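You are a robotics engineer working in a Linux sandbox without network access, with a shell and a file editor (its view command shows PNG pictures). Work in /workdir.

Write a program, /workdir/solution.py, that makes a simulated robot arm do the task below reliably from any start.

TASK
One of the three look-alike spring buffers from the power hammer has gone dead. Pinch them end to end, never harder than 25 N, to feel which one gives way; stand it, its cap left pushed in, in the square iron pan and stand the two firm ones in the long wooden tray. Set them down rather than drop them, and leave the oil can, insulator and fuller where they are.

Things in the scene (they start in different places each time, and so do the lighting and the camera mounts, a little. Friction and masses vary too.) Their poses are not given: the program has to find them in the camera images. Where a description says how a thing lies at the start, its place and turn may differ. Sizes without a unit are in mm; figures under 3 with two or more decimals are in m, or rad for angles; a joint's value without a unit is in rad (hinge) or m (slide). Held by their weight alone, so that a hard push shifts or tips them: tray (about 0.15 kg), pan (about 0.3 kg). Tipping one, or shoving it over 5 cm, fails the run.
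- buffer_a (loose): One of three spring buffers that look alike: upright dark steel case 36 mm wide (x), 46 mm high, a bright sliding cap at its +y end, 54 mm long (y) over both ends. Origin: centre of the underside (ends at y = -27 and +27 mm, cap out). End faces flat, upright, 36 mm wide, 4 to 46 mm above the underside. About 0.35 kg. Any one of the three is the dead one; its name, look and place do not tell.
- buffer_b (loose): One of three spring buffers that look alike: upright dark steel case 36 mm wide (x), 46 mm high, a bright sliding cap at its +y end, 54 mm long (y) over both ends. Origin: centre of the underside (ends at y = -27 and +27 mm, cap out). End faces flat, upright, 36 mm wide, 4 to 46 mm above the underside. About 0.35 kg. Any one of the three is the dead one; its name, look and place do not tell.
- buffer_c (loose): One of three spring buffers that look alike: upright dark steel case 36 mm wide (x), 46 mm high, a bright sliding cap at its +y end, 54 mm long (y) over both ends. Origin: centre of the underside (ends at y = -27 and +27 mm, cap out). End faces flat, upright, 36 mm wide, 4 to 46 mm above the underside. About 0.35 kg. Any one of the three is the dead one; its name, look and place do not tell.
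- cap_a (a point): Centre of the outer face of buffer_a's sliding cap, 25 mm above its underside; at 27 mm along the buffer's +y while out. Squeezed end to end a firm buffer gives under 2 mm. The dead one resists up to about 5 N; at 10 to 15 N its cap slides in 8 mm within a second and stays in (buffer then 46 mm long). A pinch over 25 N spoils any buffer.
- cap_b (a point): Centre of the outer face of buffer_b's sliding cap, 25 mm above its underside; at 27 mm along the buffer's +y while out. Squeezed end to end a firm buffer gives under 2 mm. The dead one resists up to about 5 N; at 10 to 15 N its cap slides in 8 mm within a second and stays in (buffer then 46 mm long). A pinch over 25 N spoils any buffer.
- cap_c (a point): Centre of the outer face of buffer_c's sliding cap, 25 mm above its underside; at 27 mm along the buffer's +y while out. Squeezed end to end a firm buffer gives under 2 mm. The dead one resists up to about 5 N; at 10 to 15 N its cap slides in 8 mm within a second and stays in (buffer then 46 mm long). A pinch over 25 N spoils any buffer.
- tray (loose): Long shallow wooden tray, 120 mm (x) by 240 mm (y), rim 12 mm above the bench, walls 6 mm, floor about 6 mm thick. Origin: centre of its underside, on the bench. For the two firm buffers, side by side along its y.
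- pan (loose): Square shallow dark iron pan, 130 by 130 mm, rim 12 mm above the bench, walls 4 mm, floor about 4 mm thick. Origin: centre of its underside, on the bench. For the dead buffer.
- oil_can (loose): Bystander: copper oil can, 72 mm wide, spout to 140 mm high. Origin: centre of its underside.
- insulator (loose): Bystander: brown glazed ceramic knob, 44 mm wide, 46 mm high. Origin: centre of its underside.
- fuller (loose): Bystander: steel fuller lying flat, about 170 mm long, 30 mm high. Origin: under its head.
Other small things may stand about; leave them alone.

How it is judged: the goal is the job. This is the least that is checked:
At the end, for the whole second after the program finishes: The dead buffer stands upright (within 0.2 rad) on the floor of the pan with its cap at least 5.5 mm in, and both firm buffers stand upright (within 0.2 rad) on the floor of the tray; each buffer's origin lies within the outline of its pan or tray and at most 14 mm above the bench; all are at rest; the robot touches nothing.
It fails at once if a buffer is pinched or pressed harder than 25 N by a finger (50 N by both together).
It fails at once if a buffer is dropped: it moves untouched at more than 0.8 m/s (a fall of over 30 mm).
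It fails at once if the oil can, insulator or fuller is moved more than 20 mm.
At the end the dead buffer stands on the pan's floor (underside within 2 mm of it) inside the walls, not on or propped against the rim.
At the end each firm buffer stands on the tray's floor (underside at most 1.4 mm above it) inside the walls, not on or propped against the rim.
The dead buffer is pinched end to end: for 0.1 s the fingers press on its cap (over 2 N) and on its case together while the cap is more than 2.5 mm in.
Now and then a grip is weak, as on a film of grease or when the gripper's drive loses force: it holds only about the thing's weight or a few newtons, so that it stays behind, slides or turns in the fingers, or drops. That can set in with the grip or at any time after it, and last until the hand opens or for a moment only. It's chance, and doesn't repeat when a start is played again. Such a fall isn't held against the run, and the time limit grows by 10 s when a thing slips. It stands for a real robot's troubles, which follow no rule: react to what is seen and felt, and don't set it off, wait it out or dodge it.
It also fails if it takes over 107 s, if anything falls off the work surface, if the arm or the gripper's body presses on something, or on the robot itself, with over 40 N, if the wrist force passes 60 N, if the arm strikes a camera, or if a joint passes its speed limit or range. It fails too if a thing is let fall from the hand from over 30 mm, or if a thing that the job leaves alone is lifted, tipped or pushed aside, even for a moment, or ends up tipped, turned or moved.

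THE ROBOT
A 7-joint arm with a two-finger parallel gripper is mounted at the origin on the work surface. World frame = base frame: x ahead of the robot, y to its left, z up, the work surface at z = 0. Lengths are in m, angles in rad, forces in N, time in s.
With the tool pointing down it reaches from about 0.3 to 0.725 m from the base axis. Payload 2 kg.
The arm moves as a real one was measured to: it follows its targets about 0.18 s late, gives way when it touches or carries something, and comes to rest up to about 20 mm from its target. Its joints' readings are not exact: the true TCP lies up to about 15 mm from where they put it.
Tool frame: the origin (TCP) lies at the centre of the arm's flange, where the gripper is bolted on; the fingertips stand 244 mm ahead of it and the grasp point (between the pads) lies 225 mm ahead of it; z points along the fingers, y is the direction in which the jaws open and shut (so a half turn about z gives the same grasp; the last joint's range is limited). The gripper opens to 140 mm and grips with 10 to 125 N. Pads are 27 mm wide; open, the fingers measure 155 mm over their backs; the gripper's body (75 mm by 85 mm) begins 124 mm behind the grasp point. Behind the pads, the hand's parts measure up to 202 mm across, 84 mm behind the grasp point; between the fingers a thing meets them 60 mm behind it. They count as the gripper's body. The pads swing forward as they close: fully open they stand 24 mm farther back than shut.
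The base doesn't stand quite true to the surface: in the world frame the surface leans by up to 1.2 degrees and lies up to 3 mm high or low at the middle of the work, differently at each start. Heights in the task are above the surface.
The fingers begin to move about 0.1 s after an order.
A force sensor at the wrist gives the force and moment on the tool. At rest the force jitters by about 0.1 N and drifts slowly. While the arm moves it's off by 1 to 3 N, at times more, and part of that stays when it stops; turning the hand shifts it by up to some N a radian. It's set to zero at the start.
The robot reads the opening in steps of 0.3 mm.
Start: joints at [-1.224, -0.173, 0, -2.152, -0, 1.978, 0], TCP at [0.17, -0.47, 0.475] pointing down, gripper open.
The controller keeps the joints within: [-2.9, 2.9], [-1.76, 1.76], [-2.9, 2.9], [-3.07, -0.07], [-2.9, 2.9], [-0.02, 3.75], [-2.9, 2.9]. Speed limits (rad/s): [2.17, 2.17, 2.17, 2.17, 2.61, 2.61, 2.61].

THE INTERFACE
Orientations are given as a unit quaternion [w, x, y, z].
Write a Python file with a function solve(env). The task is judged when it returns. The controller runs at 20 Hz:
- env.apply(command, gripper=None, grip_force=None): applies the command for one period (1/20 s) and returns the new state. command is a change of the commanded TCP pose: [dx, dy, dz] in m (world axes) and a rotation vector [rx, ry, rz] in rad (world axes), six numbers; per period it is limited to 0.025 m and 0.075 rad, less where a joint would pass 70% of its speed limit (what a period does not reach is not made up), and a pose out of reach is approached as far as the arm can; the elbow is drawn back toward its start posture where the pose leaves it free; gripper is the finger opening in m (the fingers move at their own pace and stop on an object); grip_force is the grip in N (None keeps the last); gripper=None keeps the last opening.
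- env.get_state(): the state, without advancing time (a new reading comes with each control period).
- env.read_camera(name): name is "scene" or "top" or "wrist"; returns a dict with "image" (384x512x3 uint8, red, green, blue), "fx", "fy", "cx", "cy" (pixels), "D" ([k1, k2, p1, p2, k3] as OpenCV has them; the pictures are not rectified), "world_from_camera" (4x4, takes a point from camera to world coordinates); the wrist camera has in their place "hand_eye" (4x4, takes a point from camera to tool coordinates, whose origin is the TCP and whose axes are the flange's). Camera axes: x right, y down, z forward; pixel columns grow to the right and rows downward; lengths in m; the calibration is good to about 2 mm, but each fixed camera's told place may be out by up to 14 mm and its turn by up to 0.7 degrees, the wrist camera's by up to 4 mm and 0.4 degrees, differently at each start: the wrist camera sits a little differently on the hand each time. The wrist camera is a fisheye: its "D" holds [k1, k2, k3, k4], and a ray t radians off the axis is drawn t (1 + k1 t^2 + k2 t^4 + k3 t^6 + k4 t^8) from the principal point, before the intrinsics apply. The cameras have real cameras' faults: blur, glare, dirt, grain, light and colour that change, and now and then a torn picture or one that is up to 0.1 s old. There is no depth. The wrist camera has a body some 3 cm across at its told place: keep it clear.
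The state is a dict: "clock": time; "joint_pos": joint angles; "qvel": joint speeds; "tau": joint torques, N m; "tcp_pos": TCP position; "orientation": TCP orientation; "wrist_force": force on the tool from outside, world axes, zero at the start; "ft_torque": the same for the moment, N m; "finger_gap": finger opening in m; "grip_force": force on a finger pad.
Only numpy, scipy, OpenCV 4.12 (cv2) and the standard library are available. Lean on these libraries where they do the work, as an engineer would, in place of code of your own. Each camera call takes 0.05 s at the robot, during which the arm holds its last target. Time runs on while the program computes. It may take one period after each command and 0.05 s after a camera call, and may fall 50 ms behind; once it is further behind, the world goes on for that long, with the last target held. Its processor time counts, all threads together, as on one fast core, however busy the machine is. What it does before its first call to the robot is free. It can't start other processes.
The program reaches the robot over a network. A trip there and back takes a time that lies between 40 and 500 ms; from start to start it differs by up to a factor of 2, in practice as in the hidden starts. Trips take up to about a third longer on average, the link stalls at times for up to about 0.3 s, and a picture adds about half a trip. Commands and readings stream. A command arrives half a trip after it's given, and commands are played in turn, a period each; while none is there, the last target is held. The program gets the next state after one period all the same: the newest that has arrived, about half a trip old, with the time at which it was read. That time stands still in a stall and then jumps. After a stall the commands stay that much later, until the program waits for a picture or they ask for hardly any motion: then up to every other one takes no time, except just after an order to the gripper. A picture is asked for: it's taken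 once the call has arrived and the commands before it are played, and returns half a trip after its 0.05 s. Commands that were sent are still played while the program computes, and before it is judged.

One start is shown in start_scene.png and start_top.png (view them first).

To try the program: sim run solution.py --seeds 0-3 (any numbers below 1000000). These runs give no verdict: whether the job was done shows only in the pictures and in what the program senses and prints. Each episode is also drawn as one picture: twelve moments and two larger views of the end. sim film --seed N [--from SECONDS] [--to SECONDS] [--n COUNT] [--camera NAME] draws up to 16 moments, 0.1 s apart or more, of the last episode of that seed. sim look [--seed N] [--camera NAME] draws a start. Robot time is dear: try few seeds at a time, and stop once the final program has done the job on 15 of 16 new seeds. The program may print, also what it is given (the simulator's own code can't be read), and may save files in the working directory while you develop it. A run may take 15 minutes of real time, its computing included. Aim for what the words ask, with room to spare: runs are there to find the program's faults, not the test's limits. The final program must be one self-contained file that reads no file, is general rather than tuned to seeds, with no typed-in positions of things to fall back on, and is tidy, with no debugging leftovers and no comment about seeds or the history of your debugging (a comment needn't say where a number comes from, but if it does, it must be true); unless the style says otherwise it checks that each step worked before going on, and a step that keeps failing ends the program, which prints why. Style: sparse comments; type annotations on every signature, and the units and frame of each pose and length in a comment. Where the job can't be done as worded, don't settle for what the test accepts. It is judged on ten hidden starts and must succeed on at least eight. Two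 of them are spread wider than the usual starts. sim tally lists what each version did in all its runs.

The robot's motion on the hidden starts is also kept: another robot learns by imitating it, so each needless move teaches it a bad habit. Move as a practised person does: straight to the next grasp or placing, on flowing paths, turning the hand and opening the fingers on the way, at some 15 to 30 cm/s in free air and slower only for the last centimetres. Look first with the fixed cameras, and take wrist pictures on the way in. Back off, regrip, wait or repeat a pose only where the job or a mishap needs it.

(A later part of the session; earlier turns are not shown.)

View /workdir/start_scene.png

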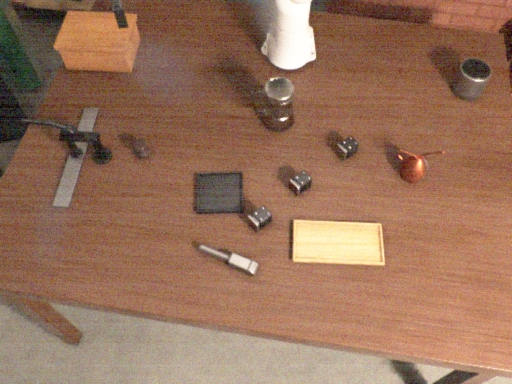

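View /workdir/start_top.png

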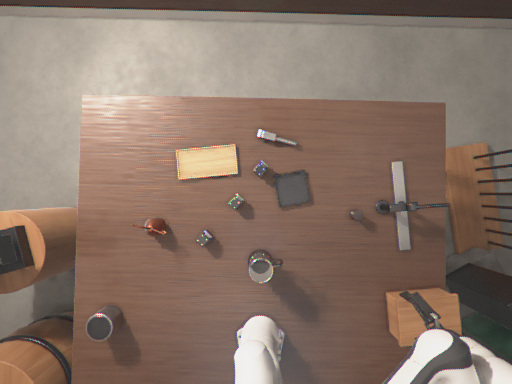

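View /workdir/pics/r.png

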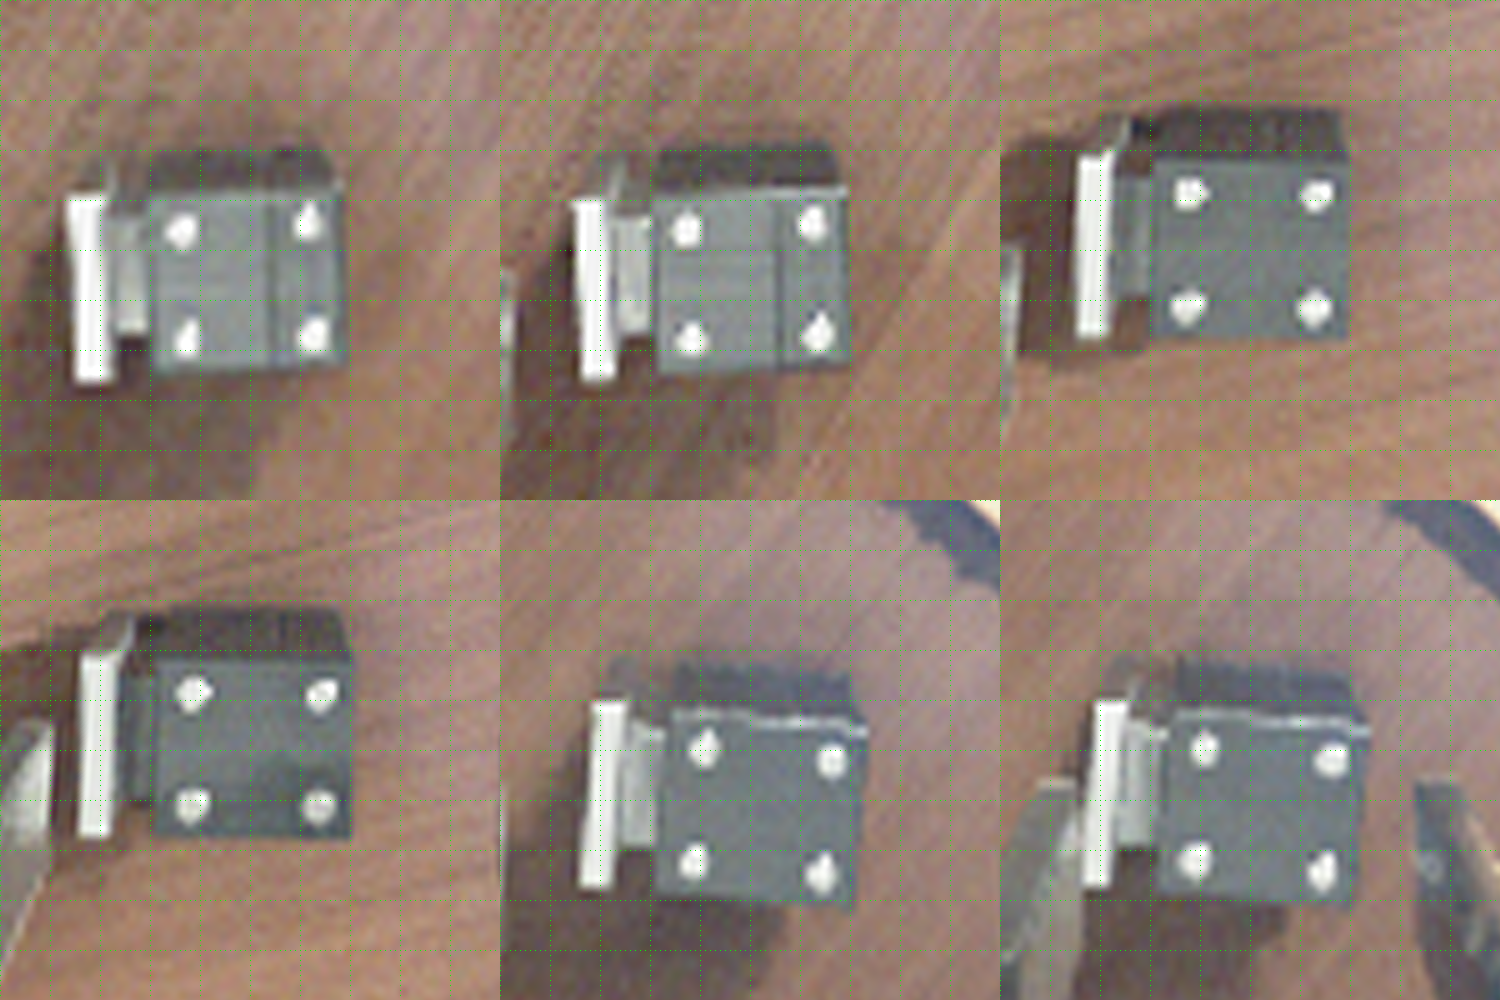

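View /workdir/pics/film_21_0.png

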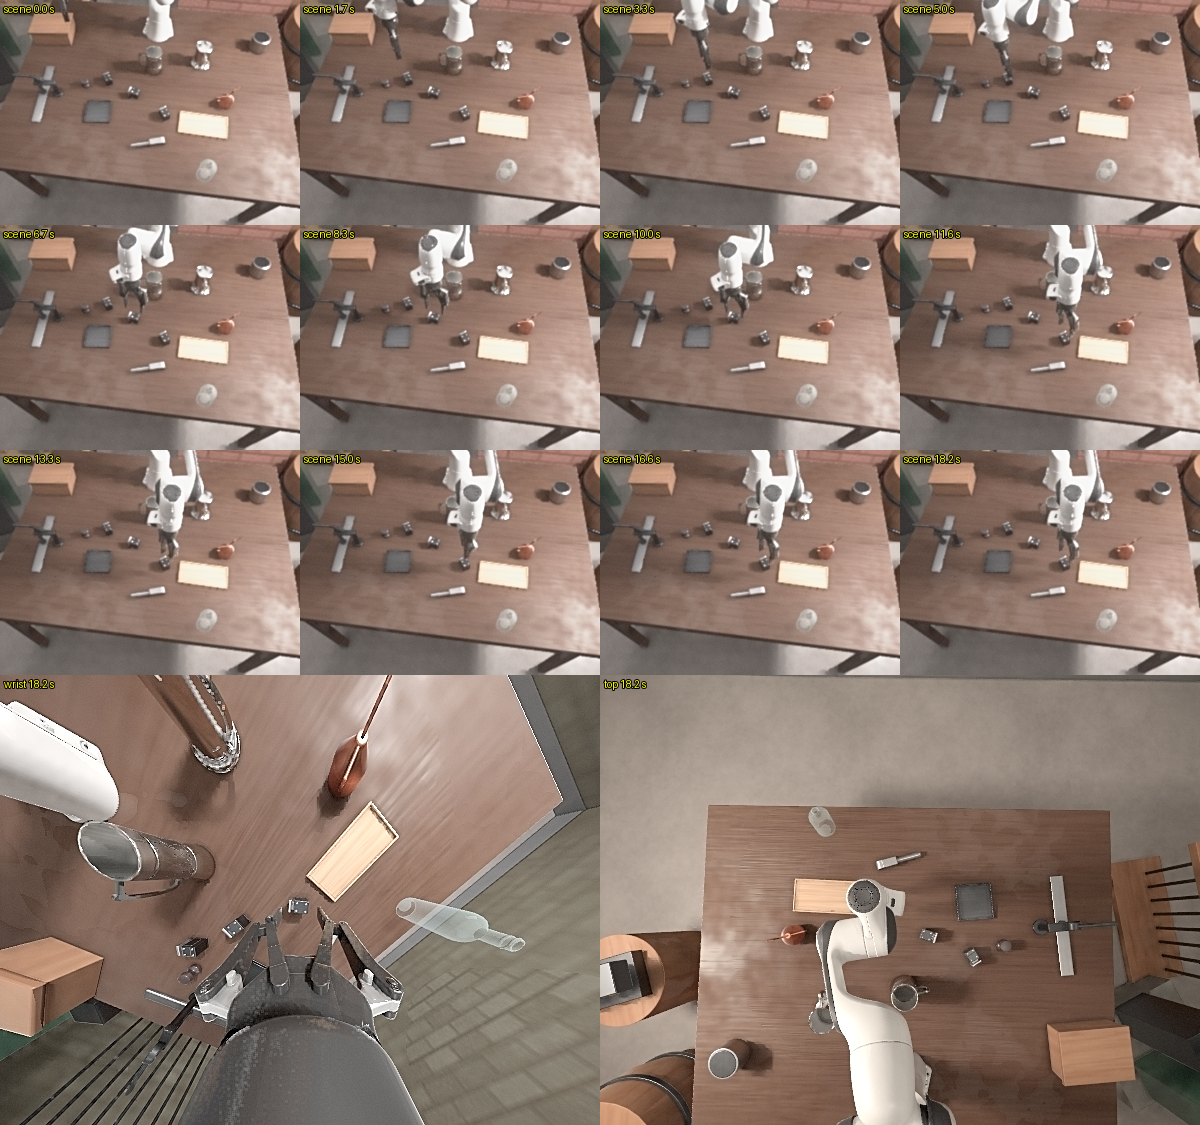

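```bash
cd /workdir; cat > vis.py <<'E'
from __future__ import annotations

from dataclasses import dataclass
from typing import Any, Callable

import cv2
import numpy as np
from scipy.optimize import least_squares
from scipy.spatial.transform import Rotation

Array = np.ndarray
cv2.setNumThreads(1)

# Sizes of things, m.
LENGTH, WIDTH, HEIGHT, STROKE = 0.054, 0.036, 0.046, 0.008
TRAY_SIZE, PAN_SIZE, RIM = (0.120, 0.240), (0.130, 0.130), 0.012
WORK_CENTRE, WORK_HALF = np.array([0.55, 0.0]), (0.36, 0.56)  # searched part of the bench, m, world x and y


@dataclass
class Spot:
    pos: Array  # m, world: centre of the thing's underside
    yaw: float  # rad, world: direction of the thing's x axis
    score: float = 0.0


def turn(yaw: float) -> Array:
    return Rotation.from_euler("z", yaw).as_matrix()


def wrap(angle: float, period: float) -> float:
    return (angle + period / 2) % period - period / 2


class View:
    """A picture with the place of its camera."""

    def __init__(self, shot: dict[str, Any], world_from_camera: Array) -> None:
        self.image = shot["image"].astype(np.float32)
        self.matrix = np.array([[shot["fx"], 0, shot["cx"]], [0, shot["fy"], shot["cy"]], [0, 0, 1]])
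        self.distortion = np.asarray(shot["D"], float)
        self.rot, self.eye = world_from_camera[:3, :3], world_from_camera[:3, 3]  # eye: m, world

    def flat(self, centre: Array, half: tuple[float, float], step: float, axes: Array = np.eye(3)) -> Array:
        """The plane through centre (m, world) resampled at step (m); columns run along axes' x, rows along its y."""
        nx, ny = (round(h / step) for h in half)
        ex, ey = axes[:, 0] * step, axes[:, 1] * step
        ray_from_cell = self.rot.T @ np.column_stack([ex, ey, centre - nx * ex - ny * ey - self.eye])
        lens = cv2.fisheye if len(self.distortion) == 4 else cv2
        u, v = lens.initUndistortRectifyMap(self.matrix, self.distortion, np.linalg.inv(ray_from_cell), np.eye(3),
                                            (2 * nx + 1, 2 * ny + 1), cv2.CV_32FC1)
        return cv2.remap(self.image, u, v, cv2.INTER_CUBIC, borderMode=cv2.BORDER_REPLICATE)


def brightness(image: Array) -> Array:
    return image @ np.float32([0.3, 0.5, 0.2])


def greyness(image: Array) -> Array:
    """High on steel and iron, low on wood, whether lit or in shadow."""
    soft = cv2.GaussianBlur(image, (0, 0), 1.0).clip(0) + 10
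    return (soft[..., 1] + soft[..., 2]) / (2 * soft[..., 0])


def cells(half: tuple[float, float], step: float, yaw: float = 0.0) -> tuple[Array, Array]:
    """x and y (m) of a template's cells, in the frame of a thing turned by yaw."""
    nx, ny = (round(h / step) for h in half)
    u, v = np.meshgrid(np.arange(-nx, nx + 1) * step, np.arange(-ny, ny + 1) * step)
    return np.cos(yaw) * u + np.sin(yaw) * v, np.cos(yaw) * v - np.sin(yaw) * u


def band(t: Array, low: float, high: float, blur: float) -> Array:
    return (np.tanh((t - low) / blur) - np.tanh((t - high) / blur)) / 2


def slab(x: Array, y: Array, size: tuple[float, float], blur: float) -> Array:
    return band(x, -size[0] / 2, size[0] / 2, blur) * band(y, -size[1] / 2, size[1] / 2, blur)


def top_parts(x: Array, y: Array, blur: float, sunk: float = 0.0) -> tuple[Array, Array, Array]:
    """Bolt heads, cap and case of a buffer's top at x, y (m, buffer frame), its cap sunk in by sunk (m)."""
    bolt_distance = np.hypot(np.abs(x) - 0.0113, np.abs(y + 0.0075) - 0.0127)
    bolts = band(bolt_distance, -0.003, 0.003, blur) * min(1.0, 0.003 / blur)
    across = band(x, -WIDTH / 2, WIDTH / 2, blur)
    return bolts, across * band(y + sunk, 0.021, 0.027, blur), across * band(y, -0.027, 0.012, blur)


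def correlate(image: Array, template: Array, weight: Array, noise: float) -> Array:
    """Weighted normalised correlation at each cell; patches that vary less than noise score low."""
    weight = (weight / weight.sum()).astype(np.float32)
    template = template - (weight * template).sum()
    kernel = (weight * template / np.sqrt((weight * template ** 2).sum())).astype(np.float32)
    image = image - image.mean()
    variance = cv2.filter2D(image * image, -1, weight) - cv2.filter2D(image, -1, weight) ** 2
    return cv2.filter2D(image, -1, kernel) / np.sqrt(variance.clip(0) + noise ** 2)


def best_spot(scores: Array, yaws: Array, centre: Array, step: float) -> Spot:
    """The peak of scores[yaw, row, column] on a grid about centre (m, world)."""
    k, row, col = np.unravel_index(scores.argmax(), scores.shape)
    pos = centre + step * np.array([col - scores.shape[2] // 2, row - scores.shape[1] // 2, 0])
    return Spot(pos, float(yaws[k]), float(scores[k, row, col]))


def find_dish(view: View, size: tuple[float, float], feature: Callable[[Array], Array], noise: float) -> Spot:
    """The tray or the pan: the best rectangle of its size, first coarsely and then finely."""
    spot, lift = Spot(np.append(WORK_CENTRE, 0.0), 0.0), np.array([0, 0, RIM - 0.003])
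    period = np.pi / 2 if size[0] == size[1] else np.pi
    reach = np.hypot(*size) / 2 + 0.02
    for half, step, yaws in ((WORK_HALF, 0.006, np.arange(-period / 2, period / 2, np.pi / 18)),
                             ((reach + 0.012,) * 2, 0.002, np.radians(np.arange(-6, 7, 2)))):
        image, yaws = feature(view.flat(spot.pos + lift, half, step)), yaws + spot.yaw
        scores = []
        for yaw in yaws:
            x, y = cells((reach, reach), step, yaw)
            weight = slab(x, y, (size[0] + 0.04, size[1] + 0.04), step)
            scores.append(correlate(image, slab(x, y, size, step), weight, noise))
        spot = best_spot(np.array(scores), yaws, spot.pos, step)
    return spot


def top_scores(image: Array, yaws: Array, step: float, blur: float, sunk: float = 0.0) -> Array:
    """How much each cell of a flat picture looks like a buffer's top at each yaw."""
    light, scores = brightness(image), []
    for yaw in yaws:
        x, y = cells((0.036, 0.036), step, yaw)
        bolts, cap, _ = top_parts(x, y, blur, sunk)
        weight = band(x, -0.018, 0.018, step / 2) * band(y, -0.027, 0.029 - sunk, step / 2)
        weight *= 1 - 0.7 * band(y, 0.012, 0.020 - sunk, step / 2)
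        scores.append(correlate(light, bolts + 0.8 * cap, weight, 4.0))
    return np.array(scores)


def steel_scores(image: Array, step: float) -> Array:
    """How much each cell looks like the middle of a grey lump of a buffer's size."""
    radius = np.hypot(*cells((0.05, 0.05), step))
    return correlate(greyness(image), band(radius, -1, 0.024, 0.004), band(radius, -1, 0.046, 0.002), 0.02)


def survey(views: list[View]) -> tuple[Spot, Spot, list[Spot]]:
    trays = [find_dish(v, TRAY_SIZE, brightness, 5.0) for v in views]
    pans = [find_dish(v, PAN_SIZE, greyness, 0.03) for v in views]
    middles = [(t.pos + p.pos) / 2 for t, p in zip(trays, pans)]
    step, yaws = 0.0025, np.arange(0, 2 * np.pi, np.pi / 12)
    total=0
    centre=np.append(WORK_CENTRE,0)
    for view, middle in zip(views, middles):
        image = view.flat(centre + middle - np.mean(middles, 0) + [0, 0, HEIGHT], WORK_HALF, step)
        scores = top_scores(image, yaws, step, 0.003) + 0.7*steel_scores(image, step)
        total = total + np.array([cv2.dilate(s, np.ones((5, 5))) for s in scores]) / len(views)
    out=[]
    X,Y=cells(WORK_HALF,step)
    for i in range(5):
        s=best_spot(total,yaws,centre,step); out.append(s)
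        total[:,np.hypot(X+centre[0]-s.pos[0],Y+centre[1]-s.pos[1])<0.04]=0
    return trays,pans,out
E
cat > t2.py <<'E'
import pickle,glob,time
from vis import *
np.set_printoptions(precision=3,suppress=True,linewidth=200)
ims=[]
for f in sorted(glob.glob('d/s*.pkl')):
    d=pickle.load(open(f,'rb')); vs=[View(d[n][0],d[n][0]['world_from_camera']) for n in('top','scene')]
    t=time.process_time(); tr,pa,b=survey(vs); t=time.process_time()-t
    print(f,'%.2f'%t,np.array([s.score for s in tr+pa]),(tr[0].pos-tr[1].pos)[:2],(pa[0].pos-pa[1].pos)[:2],np.array([s.score for s in b]),b[3].pos[:2])
    c=np.append(WORK_CENTRE,.046); m=vs[1].flat(c,(.25,.5),.002).clip(0,255).astype(np.uint8)
    for i,s in enumerate(b[:4]):
        p=(s.pos-c)[:2]/.002+[125,250]; q=p+turn(s.yaw)[:2,1]*25
        cv2.line(m,p.astype(int),q.astype(int),(0,255,0) if i<3 else (255,0,0),1)
    ims.append(m)
cv2.imwrite('pics/r.png',np.vstack([np.hstack(ims[i:i+7]+[0*m]*(7-len(ims[i:i+7]))) for i in range(0,21,7)])[...,::-1])
E
python3 t2.py
```

View /workdir/pics/r.png

```text
d/s000.pkl 8.73 [0.948 0.937 0.924 0.94 ] [ 0.024 -0.004] [ 0.012 -0.002] [1.289 1.269 1.209 0.821 0.795] [ 0.518 -0.468]
d/s001.pkl 6.93 [0.964 0.959 0.889 0.941] [-0.024  0.014] [-0.024  0.012] [1.28  1.266 1.191 0.926 0.781] [ 0.525 -0.458]
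d/s002.pkl 7.89 [0.968 0.97  0.793 0.965] [ 0.01  -0.014] [ 0.016 -0.012] [1.295 1.286 1.204 0.793 0.771] [ 0.498 -0.53 ]
d/s003.pkl 8.44 [0.968 0.965 0.883 0.945] [-0.004 -0.008] [-0.008 -0.002] [1.413 1.392 1.249 0.828 0.781] [ 0.535 -0.465]
d/s004.pkl 8.65 [0.958 0.926 0.899 0.959] [0.   0.01] [0.006 0.004] [1.391 1.309 1.286 0.932 0.8  ] [ 0.513 -0.465]
d/s005.pkl 6.78 [0.967 0.944 0.935 0.929] [0.008 0.01 ] [-0.002  0.012] [1.313 1.305 1.244 0.737 0.711] [0.375 0.307]
d/s006.pkl 8.57 [0.959 0.949 0.791 0.911] [-0.006 -0.002] [-0.006 -0.002] [1.199 1.142 1.136 0.843 0.78 ] [ 0.54  -0.465]
d/s007.pkl 11.78 [0.969 0.947 0.934 0.879] [ 0.018 -0.012] [ 0.014 -0.012] [1.186 1.179 1.099 0.935 0.814] [ 0.52  -0.458]
d/s008.pkl 10.36 [0.918 0.937 0.748 0.964] [ 0.018 -0.002] [ 0.012 -0.002] [1.401 1.369 1.352 0.777 0.718] [ 0.535 -0.455]
d/s009.pkl 11.32 [0.967 0.971 0.953 0.962] [-0.016  0.002] [-0.016 -0.002] [1.472 1.405 1.303 0.876 0.795] [ 0.533 -0.473]
d/s010.pkl 9.58 [0.974 0.957 0.852 0.939] [-0.008 -0.01 ] [-0.008 -0.008] [1.282 1.233 1.123 0.873 0.786] [ 0.525 -0.455]
d/s011.pkl 9.47 [0.947 0.951 0.918 0.942] [-0.012  0.014] [-0.008  0.014] [1.387 1.271 1.255 0.873 0.789] [ 0.525 -0.46 ]
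d/s012.pkl 9.37 [0.965 0.955 0.809 0.953] [-0.004  0.01 ] [-0.008  0.01 ] [1.377 1.314 1.263 0.96  0.754] [ 0.518 -0.478]
d/s013.pkl 10.27 [0.958 0.969 0.86  0.965] [0.016 0.014] [0.016 0.01 ] [1.374 1.339 1.33  0.862 0.752] [ 0.53 -0.46]
d/s014.pkl 10.02 [0.968 0.954 0.905 0.913] [ 0.002 -0.002] [0. 0.] [1.316 1.216 1.147 0.858 0.722] [ 0.528 -0.453]
d/s015.pkl 9.18 [0.956 0.969 0.951 0.962] [ 0.    -0.002] [-0.002 -0.008] [1.272 1.254 1.235 0.834 0.727] [ 0.53  -0.455]
d/s016.pkl 9.30 [0.952 0.945 0.849 0.948] [-0.016 -0.028] [-0.02  -0.032] [1.218 1.209 1.166 0.85  0.762] [0.478 0.328]
d/s017.pkl 10.65 [0.966 0.958 0.936 0.95 ] [-0.026  0.008] [-0.02   0.008] [1.3   1.278 1.269 0.837 0.786] [ 0.53  -0.453]
d/s018.pkl 11.71 [0.915 0.952 0.941 0.954] [-0.006 -0.004] [-0.01  -0.006] [1.313 1.28  1.242 0.863 0.77 ] [ 0.533 -0.45 ]
d/s019.pkl 10.15 [0.965 0.965 0.932 0.958] [0.026 0.012] [0.026 0.008] [1.39  1.334 1.273 0.88  0.799] [ 0.53  -0.458]
```

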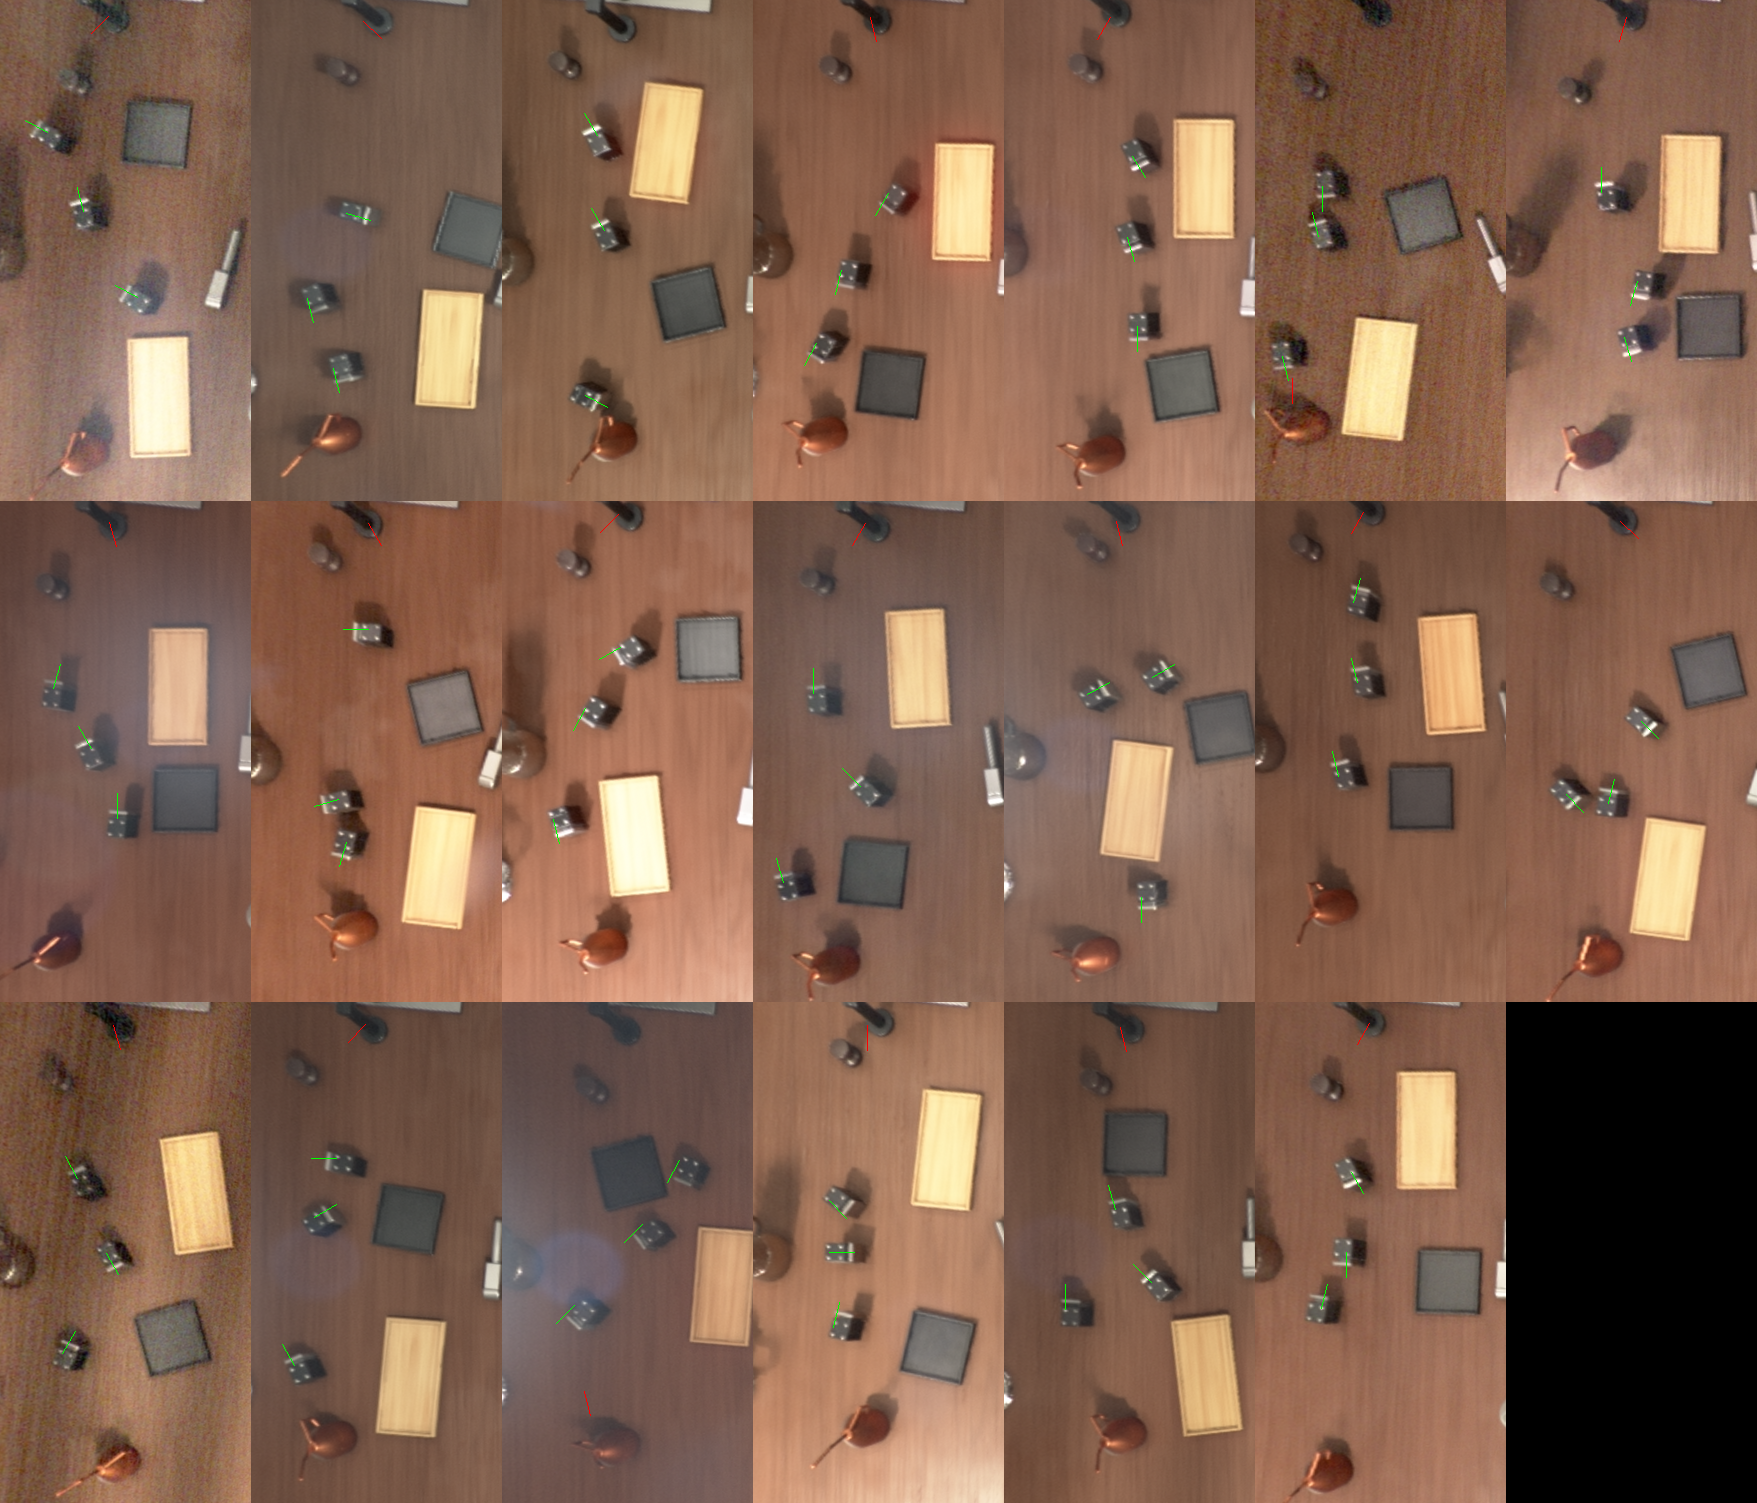

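```bash
cd /workdir; python3 - <<'E'
s=open('vis.py').read()
a=s.index('def correlate(')
s=s[:a]+'''def correlate(image: Array, templates: Array, weights: Array, noise: float) -> Array:
    """Weighted normalised correlation wherever each template fits inside; patches flatter than noise score low."""
    weights = weights / weights.sum((1, 2), keepdims=True)
    templates = templates - (weights * templates).sum((1, 2), keepdims=True)
    kernels = weights * templates / np.sqrt((weights * templates ** 2).sum((1, 2), keepdims=True))
    image = image - image.mean()

    def slide(values: Array, stack: Array) -> Array:
        return np.array([cv2.matchTemplate(values, k, cv2.TM_CCORR) for k in stack.astype(np.float32)])

    variance = slide(image * image, weights) - slide(image, weights) ** 2
    return slide(image, kernels) / np.sqrt(variance.clip(0) + noise ** 2)


def best_spot(scores: Array, yaws: Array, centre: Array, step: float) -> Spot:
    """The peak of scores[yaw, row, column] on a grid of step (m) about centre (m, world)."""
    k, row, col = np.unravel_index(scores.argmax(), scores.shape)
    pos = centre + step * np.array([col - scores.shape[2] // 2, row - scores.shape[1] // 2, 0])
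    return Spot(pos, float(yaws[k]), float(scores[k, row, col]))


def peaks(scores: Array, centre: Array, step: float, count: int) -> list[Spot]:
    """The best separate peaks of a map of step (m) about centre (m, world)."""
    found, scores = [], scores.copy()
    for _ in range(count):
        found.append(best_spot(scores[None], np.zeros(1), centre, step))
        cv2.circle(scores, cv2.minMaxLoc(scores)[3], round(0.04 / step), -1.0, -1)
    return found


def find_dish(view: View, size: tuple[float, float], feature: Callable[[Array], Array], noise: float) -> Spot:
    """The best rectangle of this size (m), first coarsely and then finely."""
    spot = Spot(WORK_CENTRE, 0.0)
    period = np.pi / 2 if size[0] == size[1] else np.pi
    reach = np.hypot(*size) / 2 + 0.015
    for half, step, yaws in ((WORK_HALF, 0.010, np.arange(-period / 2, period / 2, np.pi / 12)),
                             (np.full(2, 0.015), 0.003, np.radians(np.arange(-9, 10, 3)))):
        image = feature(view.flat(spot.pos + UP * 0.009, half + reach, step))
        x, y = cells(reach, step, yaws + spot.yaw)
        scores = correlate(image, slab(x, y, size, step), slab(x, y, np.add(size, 0.04), step), noise)
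        spot = best_spot(scores, yaws + spot.yaw, spot.pos, step)
    return spot


def top_pattern(x: Array, y: Array, blur: float, sunk: float) -> tuple[Array, Array]:
    """Brightness and weight of a buffer's top at x, y (m, buffer frame), its cap sunk in by sunk (m)."""
    bolts = band(np.hypot(np.abs(x) - 0.0113, np.abs(y + 0.0075) - 0.0127), -0.003, 0.003, blur)
    cap = band(x, -WIDTH / 2, WIDTH / 2, blur) * band(y + sunk, 0.021, 0.027, blur)
    weight = band(x, -0.017, 0.017, 0.001) * band(y, -0.026, 0.030 - sunk, 0.001)
    return bolts + 0.8 * cap, weight * (1 - 0.7 * band(y, 0.012, 0.020 - sunk, 0.001))


@cache
def top_templates(step: float, blur: float, sunk: float) -> tuple[Array, Array]:
    return top_pattern(*cells(TOP_REACH, step, YAWS), blur, sunk)


def top_scores(view: View, pos: Array, reach: float, step: float, blur: float, sunk: float = 0.0) -> Array:
    """Likeness to a buffer standing within reach (m) of pos (m, world), by yaw, row and column."""
    image = brightness(view.flat(pos + UP * HEIGHT, np.full(2, reach + TOP_REACH), step))
    return correlate(image, *top_templates(step, blur, sunk), 4.0)


def lump_scores(image: Array, radius: float, step: float) -> Array:
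    """Likeness to a round patch of this radius (m) that stands out of its surroundings."""
    distance = np.hypot(*cells(LUMP_REACH, step, np.zeros(1)))
    return correlate(image, band(distance, -1, radius, step), band(distance, -1, radius + 0.022, step), 0.02)[0]


@dataclass
class Layout:
    tray: Spot
    pan: Spot
    buffers: list[Spot]
    oil_can: Spot
    others: list[Spot]


def survey(views: list[View]) -> Layout | None:
    """Where things stand by the fixed cameras, which are matched to each other on the tray and the pan."""
    trays = [find_dish(v, TRAY_SIZE, brightness, 5.0) for v in views]
    pans = [find_dish(v, PAN_SIZE, greyness, 0.03) for v in views]
    if any(distance(a.pos, b.pos) > 0.06 or min(a.score, b.score) < 0.5 for a, b in (trays, pans)):
        return None
    middles = np.array([(t.pos + p.pos) / 2 for t, p in zip(trays, pans)])
    shifts = middles - middles.mean(0)
    step = 0.005
    grey = [greyness(v.flat(WORK_CENTRE + s + UP * 0.035, WORK_HALF + LUMP_REACH, step)) for v, s in zip(views, shifts)]
    oil_can = peaks(np.mean([lump_scores(-g, 0.036, step) for g in grey], 0), WORK_CENTRE, step, 1)[0]
    lumps = peaks(np.mean([lump_scores(g, 0.025, step) for g in grey], 0), WORK_CENTRE, step, 12)
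    found = []
    for lump in lumps:
        maps = [top_scores(v, lump.pos + s, 0.02, 0.0025, 0.003) for v, s in zip(views, shifts)]
        loose = np.mean([m + maximum_filter(m, (1, 5, 5)) * 3 for m in maps], 0) / 4
        spot = best_spot(loose, YAWS, lump.pos, 0.0025)
        spot.dbg=(round(spot.score,2),round(lump.score,2))
        spot.score += 0.4 * lump.score
        found.append(spot)
    found.sort(key=lambda s: -s.score)
    tray, pan = (Spot((a.pos + b.pos) / 2, b.yaw) for a, b in (trays, pans))
    return Layout(tray, pan, found[:3], oil_can, found[3:])


def fit_buffer(view: View, near: Array, reach: float, sunk: float) -> Spot:
    """The buffer within reach (m) of near (m, world) in a wrist picture; its apparent size gives its height."""
    rough = best_spot(top_scores(view, near, reach, 0.002, 0.002, sunk), YAWS, near, 0.002)
    pattern, weight = (a[0] for a in top_pattern(*cells(TOP_REACH, 0.0012, np.zeros(1)), 0.0014, sunk))
    inside = weight > 0.05
    weight = weight[inside] / weight[inside].sum()
    x, y = (a[0][inside] for a in cells(TOP_REACH, 0.0012, np.zeros(1)))
    fine, half = 0.001, 0.06
    top = rough.pos + UP * HEIGHT
    image = brightness(view.flat(top, np.full(2, half), fine))

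    def normalised(values: Array) -> Array:
        values = (values - weight @ values) * np.sqrt(weight)
        return values / (np.linalg.norm(values) + 1e-9)

    def misfit(p: Array) -> Array:
        c, s = p[3] * np.cos(p[2]), p[3] * np.sin(p[2])
        at = np.array([p[1] + s * x + c * y, p[0] + c * x - s * y]) + half
        return normalised(map_coordinates(image, at / fine, output=float, order=1, mode="nearest")) - wanted

    wanted = normalised(pattern[inside])
    fit = least_squares(misfit, [0, 0, rough.yaw, 1], x_scale=[0.001, 0.001, 0.05, 0.05], ftol=1e-4, max_nfev=25)
    seen = top + [fit.x[0], fit.x[1], 0]
    return Spot(view.eye + (seen - view.eye) / fit.x[3] - UP * HEIGHT, float(fit.x[2]), 1 - fit.cost)
'''
a=s.index('def cells(');b=s.index('def band(')
s=s[:a]+'''def cells(reach: float, step: float, yaws: Array) -> tuple[Array, Array]:
    """x and y (m) of a square template's cells in the frame of a thing turned by each of yaws (rad)."""
    n = round(reach / step)
    v, u = np.mgrid[-n:n + 1, -n:n + 1] * step
    c, s = np.cos(yaws)[:, None, None], np.sin(yaws)[:, None, None]
    return c * u + s * v, c * v - s * u


'''+s[b:]
a=s.index('def top_parts(');b=s.index('def correlate(')
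s=s[:a]+s[b:]
s=s.replace("return (np.tanh((t - low) / blur) - np.tanh((t - high) / blur)) / 2","return np.round((np.tanh((t - low) / blur) - np.tanh((t - high) / blur)) / 2, 4)")
s=s.replace("image @ np.float32([0.3, 0.5, 0.2])","cv2.cvtColor(image, cv2.COLOR_RGB2GRAY)")
s=s.replace("WORK_CENTRE, WORK_HALF = np.array([0.55, 0.0]), (0.36, 0.56)  # searched part of the bench, m, world x and y","""WORK_CENTRE, WORK_HALF = np.array([0.55, 0.0, 0.0]), np.array([0.26, 0.50])  # m, world: searched part of the bench
TOP_REACH, LUMP_REACH = 0.036, 0.06  # m: half sizes of templates
YAWS = np.arange(24) * np.pi / 12
UP = np.array([0.0, 0.0, 1.0])""")
s=s.replace("from typing","from functools import cache\nfrom typing").replace("from scipy.optimize","from scipy.ndimage import map_coordinates, maximum_filter\nfrom scipy.optimize")
s=s.replace("def wrap(",'''def distance(a: Array, b: Array) -> float:
    """Along the bench, m."""
    return float(np.hypot(*(a - b)[:2]))


def wrap(''').replace("half: tuple[float, float], step: float, axes","half: Array, step: float, axes")
open('vis.py','w').write(s)
E
cat > t2.py <<'E'
import pickle,glob,time
from vis import *
np.set_printoptions(precision=3,suppress=True,linewidth=200)
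ims=[]
for f in sorted(glob.glob('d/s*.pkl')):
    d=pickle.load(open(f,'rb')); vs=[View(d[n][0],d[n][0]['world_from_camera']) for n in('top','scene')]
    t=time.process_time(); L=survey(vs); t=time.process_time()-t
    print(f,'%.2f'%t,np.array([s.score for s in L.buffers+L.others[:2]]),[s.dbg for s in L.buffers+L.others[:2]],L.others[0].pos[:2],L.oil_can.pos[:2],round(L.oil_can.score,2), L.pan.pos[:2],L.tray.pos[:2])
log,pics=pickle.load(open('e/ex1.pkl','rb'))
for (c,s,k),(x,y) in zip(pics[:7],[(.407,-.232)]*3+[(.482,-.077)]*2+[(.586,.095)]*2):
    T=np.eye(4);T[:3,:3]=Rotation.from_quat(s['orientation'],scalar_first=True).as_matrix();T[:3,3]=s['tcp_pos']
    t=time.process_time();b=fit_buffer(View(c,T@c['hand_eye']),np.array([x,y,0]),.03,0.);print(b.pos*1e3,b.yaw,b.score,time.process_time()-t)
E
python3 t2.py
```

```text
d/s000.pkl 3.93 [1.147 1.114 1.1   0.71  0.664] [(0.82, 0.82), (0.84, 0.69), (0.8, 0.75), (0.46, 0.61), (0.38, 0.7)] [0.713 0.072] [0.465 0.41 ] 0.61 [ 0.597 -0.243] [0.608 0.3  ]
d/s001.pkl 2.94 [1.105 1.105 1.022 0.754 0.741] [(0.79, 0.78), (0.77, 0.85), (0.68, 0.85), (0.47, 0.7), (0.45, 0.74)] [ 0.505 -0.465] [0.45 0.38] 0.86 [ 0.712 -0.041] [0.665 0.207]
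d/s002.pkl 3.05 [1.077 1.037 1.029 0.731 0.683] [(0.76, 0.79), (0.74, 0.74), (0.75, 0.69), (0.49, 0.61), (0.49, 0.49)] [0.79  0.087] [0.525 0.375] 0.84 [0.66  0.102] [ 0.612 -0.232]
d/s003.pkl 3.28 [1.232 1.19  1.07  0.75  0.736] [(0.89, 0.86), (0.85, 0.84), (0.77, 0.76), (0.47, 0.7), (0.5, 0.59)] [0.815 0.068] [0.425 0.365] 0.8 [0.548 0.272] [ 0.7   -0.108]
d/s004.pkl 3.29 [1.183 1.073 1.045 0.715 0.714] [(0.84, 0.87), (0.73, 0.86), (0.73, 0.79), (0.43, 0.72), (0.47, 0.61)] [ 0.438 -0.38 ] [0.49 0.41] 0.86 [0.637 0.278] [ 0.68  -0.145]
d/s005.pkl 2.90 [1.129 1.106 1.042 0.728 0.67 ] [(0.8, 0.82), (0.77, 0.83), (0.72, 0.8), (0.47, 0.65), (0.5, 0.43)] [0.768 0.065] [0.4   0.355] 0.83 [ 0.612 -0.07 ] [0.528 0.268]
d/s006.pkl 2.90 [1.112 1.081 1.058 0.697 0.682] [(0.84, 0.68), (0.81, 0.69), (0.77, 0.72), (0.45, 0.61), (0.46, 0.54)] [0.775 0.022] [0.46  0.395] 0.69 [0.683 0.151] [ 0.643 -0.12 ]
d/s007.pkl 2.73 [1.075 1.061 0.996 0.722 0.699] [(0.77, 0.76), (0.78, 0.7), (0.72, 0.68), (0.45, 0.67), (0.4, 0.75)] [ 0.5   -0.468] [0.41 0.39] 0.57 [0.658 0.088] [ 0.647 -0.143]
d/s008.pkl 2.97 [1.192 1.169 1.157 0.761 0.747] [(0.87, 0.8), (0.82, 0.86), (0.84, 0.79), (0.45, 0.77), (0.48, 0.66)] [ 0.463 -0.395] [0.515 0.35 ] 0.75 [ 0.673 -0.095] [0.664 0.235]
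d/s009.pkl 3.02 [1.211 1.206 1.101 0.727 0.719] [(0.85, 0.89), (0.86, 0.86), (0.79, 0.78), (0.41, 0.81), (0.47, 0.63)] [ 0.433 -0.395] [0.485 0.39 ] 0.76 [ 0.685 -0.217] [0.532 0.172]
d/s010.pkl 2.93 [1.161 1.111 1.057 0.724 0.7  ] [(0.85, 0.79), (0.81, 0.76), (0.76, 0.74), (0.47, 0.64), (0.47, 0.57)] [0.75  0.083] [0.45  0.425] 0.81 [0.51  0.245] [ 0.604 -0.178]
d/s011.pkl 2.68 [1.184 1.161 1.087 0.762 0.692] [(0.87, 0.78), (0.86, 0.75), (0.77, 0.8), (0.49, 0.68), (0.4, 0.74)] [ 0.5   -0.478] [0.465 0.42 ] 0.79 [ 0.712 -0.045] [0.536 0.105]
d/s012.pkl 2.74 [1.225 1.188 1.099 0.747 0.713] [(0.89, 0.84), (0.89, 0.75), (0.79, 0.78), (0.48, 0.67), (0.47, 0.61)] [ 0.515 -0.477] [0.445 0.315] 0.57 [0.607 0.099] [ 0.671 -0.157]
d/s013.pkl 3.11 [1.16  1.157 1.138 0.735 0.726] [(0.83, 0.83), (0.81, 0.87), (0.81, 0.81), (0.48, 0.64), (0.48, 0.62)] [0.783 0.07 ] [0.49 0.42] 0.81 [ 0.695 -0.165] [0.61  0.267]
d/s014.pkl 2.93 [1.126 1.054 1.026 0.758 0.635] [(0.8, 0.8), (0.74, 0.78), (0.75, 0.69), (0.51, 0.63), (0.47, 0.41)] [ 0.53 -0.47] [0.53 0.42] 0.77 [0.623 0.173] [ 0.675 -0.129]
d/s015.pkl 2.84 [1.143 1.103 1.006 0.736 0.701] [(0.83, 0.79), (0.8, 0.77), (0.7, 0.76), (0.47, 0.65), (0.45, 0.62)] [ 0.52  -0.478] [0.45  0.375] 0.74 [ 0.59  -0.077] [0.597 0.255]
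d/s016.pkl 2.76 [1.084 1.074 1.053 0.72  0.705] [(0.77, 0.78), (0.74, 0.83), (0.82, 0.59), (0.48, 0.6), (0.48, 0.57)] [ 0.508 -0.47 ] [0.505 0.38 ] 0.58 [ 0.52  -0.185] [0.719 0.054]
d/s017.pkl 2.79 [1.158 1.09  1.064 0.72  0.684] [(0.84, 0.8), (0.78, 0.78), (0.72, 0.86), (0.47, 0.64), (0.5, 0.45)] [0.828 0.045] [0.51  0.355] 0.91 [0.639 0.197] [ 0.653 -0.211]
d/s018.pkl 2.69 [1.142 1.137 1.11  0.741 0.738] [(0.83, 0.78), (0.81, 0.81), (0.78, 0.82), (0.42, 0.79), (0.47, 0.67)] [ 0.48  -0.365] [0.52  0.365] 0.79 [ 0.534 -0.229] [0.683 0.248]
d/s019.pkl 3.01 [1.192 1.121 1.044 0.725 0.724] [(0.84, 0.89), (0.78, 0.85), (0.72, 0.8), (0.47, 0.64), (0.41, 0.79)] [ 0.523 -0.46 ] [0.455 0.44 ] 0.85 [0.68  0.062] [ 0.634 -0.249]
[ 407.865 -236.351   -5.395] 2.14034688997626 0.9005324241161894 0.24644344799999374
[ 403.796 -242.717   -3.458] 2.1375893513570237 0.8899479881009568 0.1880832389999938
[ 404.592 -242.121   -2.834] 2.1363001239270263 0.8815661505026923 0.17342849500001023
[480.173 -83.911  -0.1  ] 2.8608537552978315 0.9442837421072029 0.17994724200001144
[479.869 -82.935   0.99 ] 2.8622941126139634 0.9306666237652147 0.17328563499999916
[588.779  83.367   2.057] 2.146788575681906 0.9223253657124575 0.16387504899999783
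[588.52   83.823   2.927] 2.142774213893466 0.9131740935007191 0.17847642999998925
```

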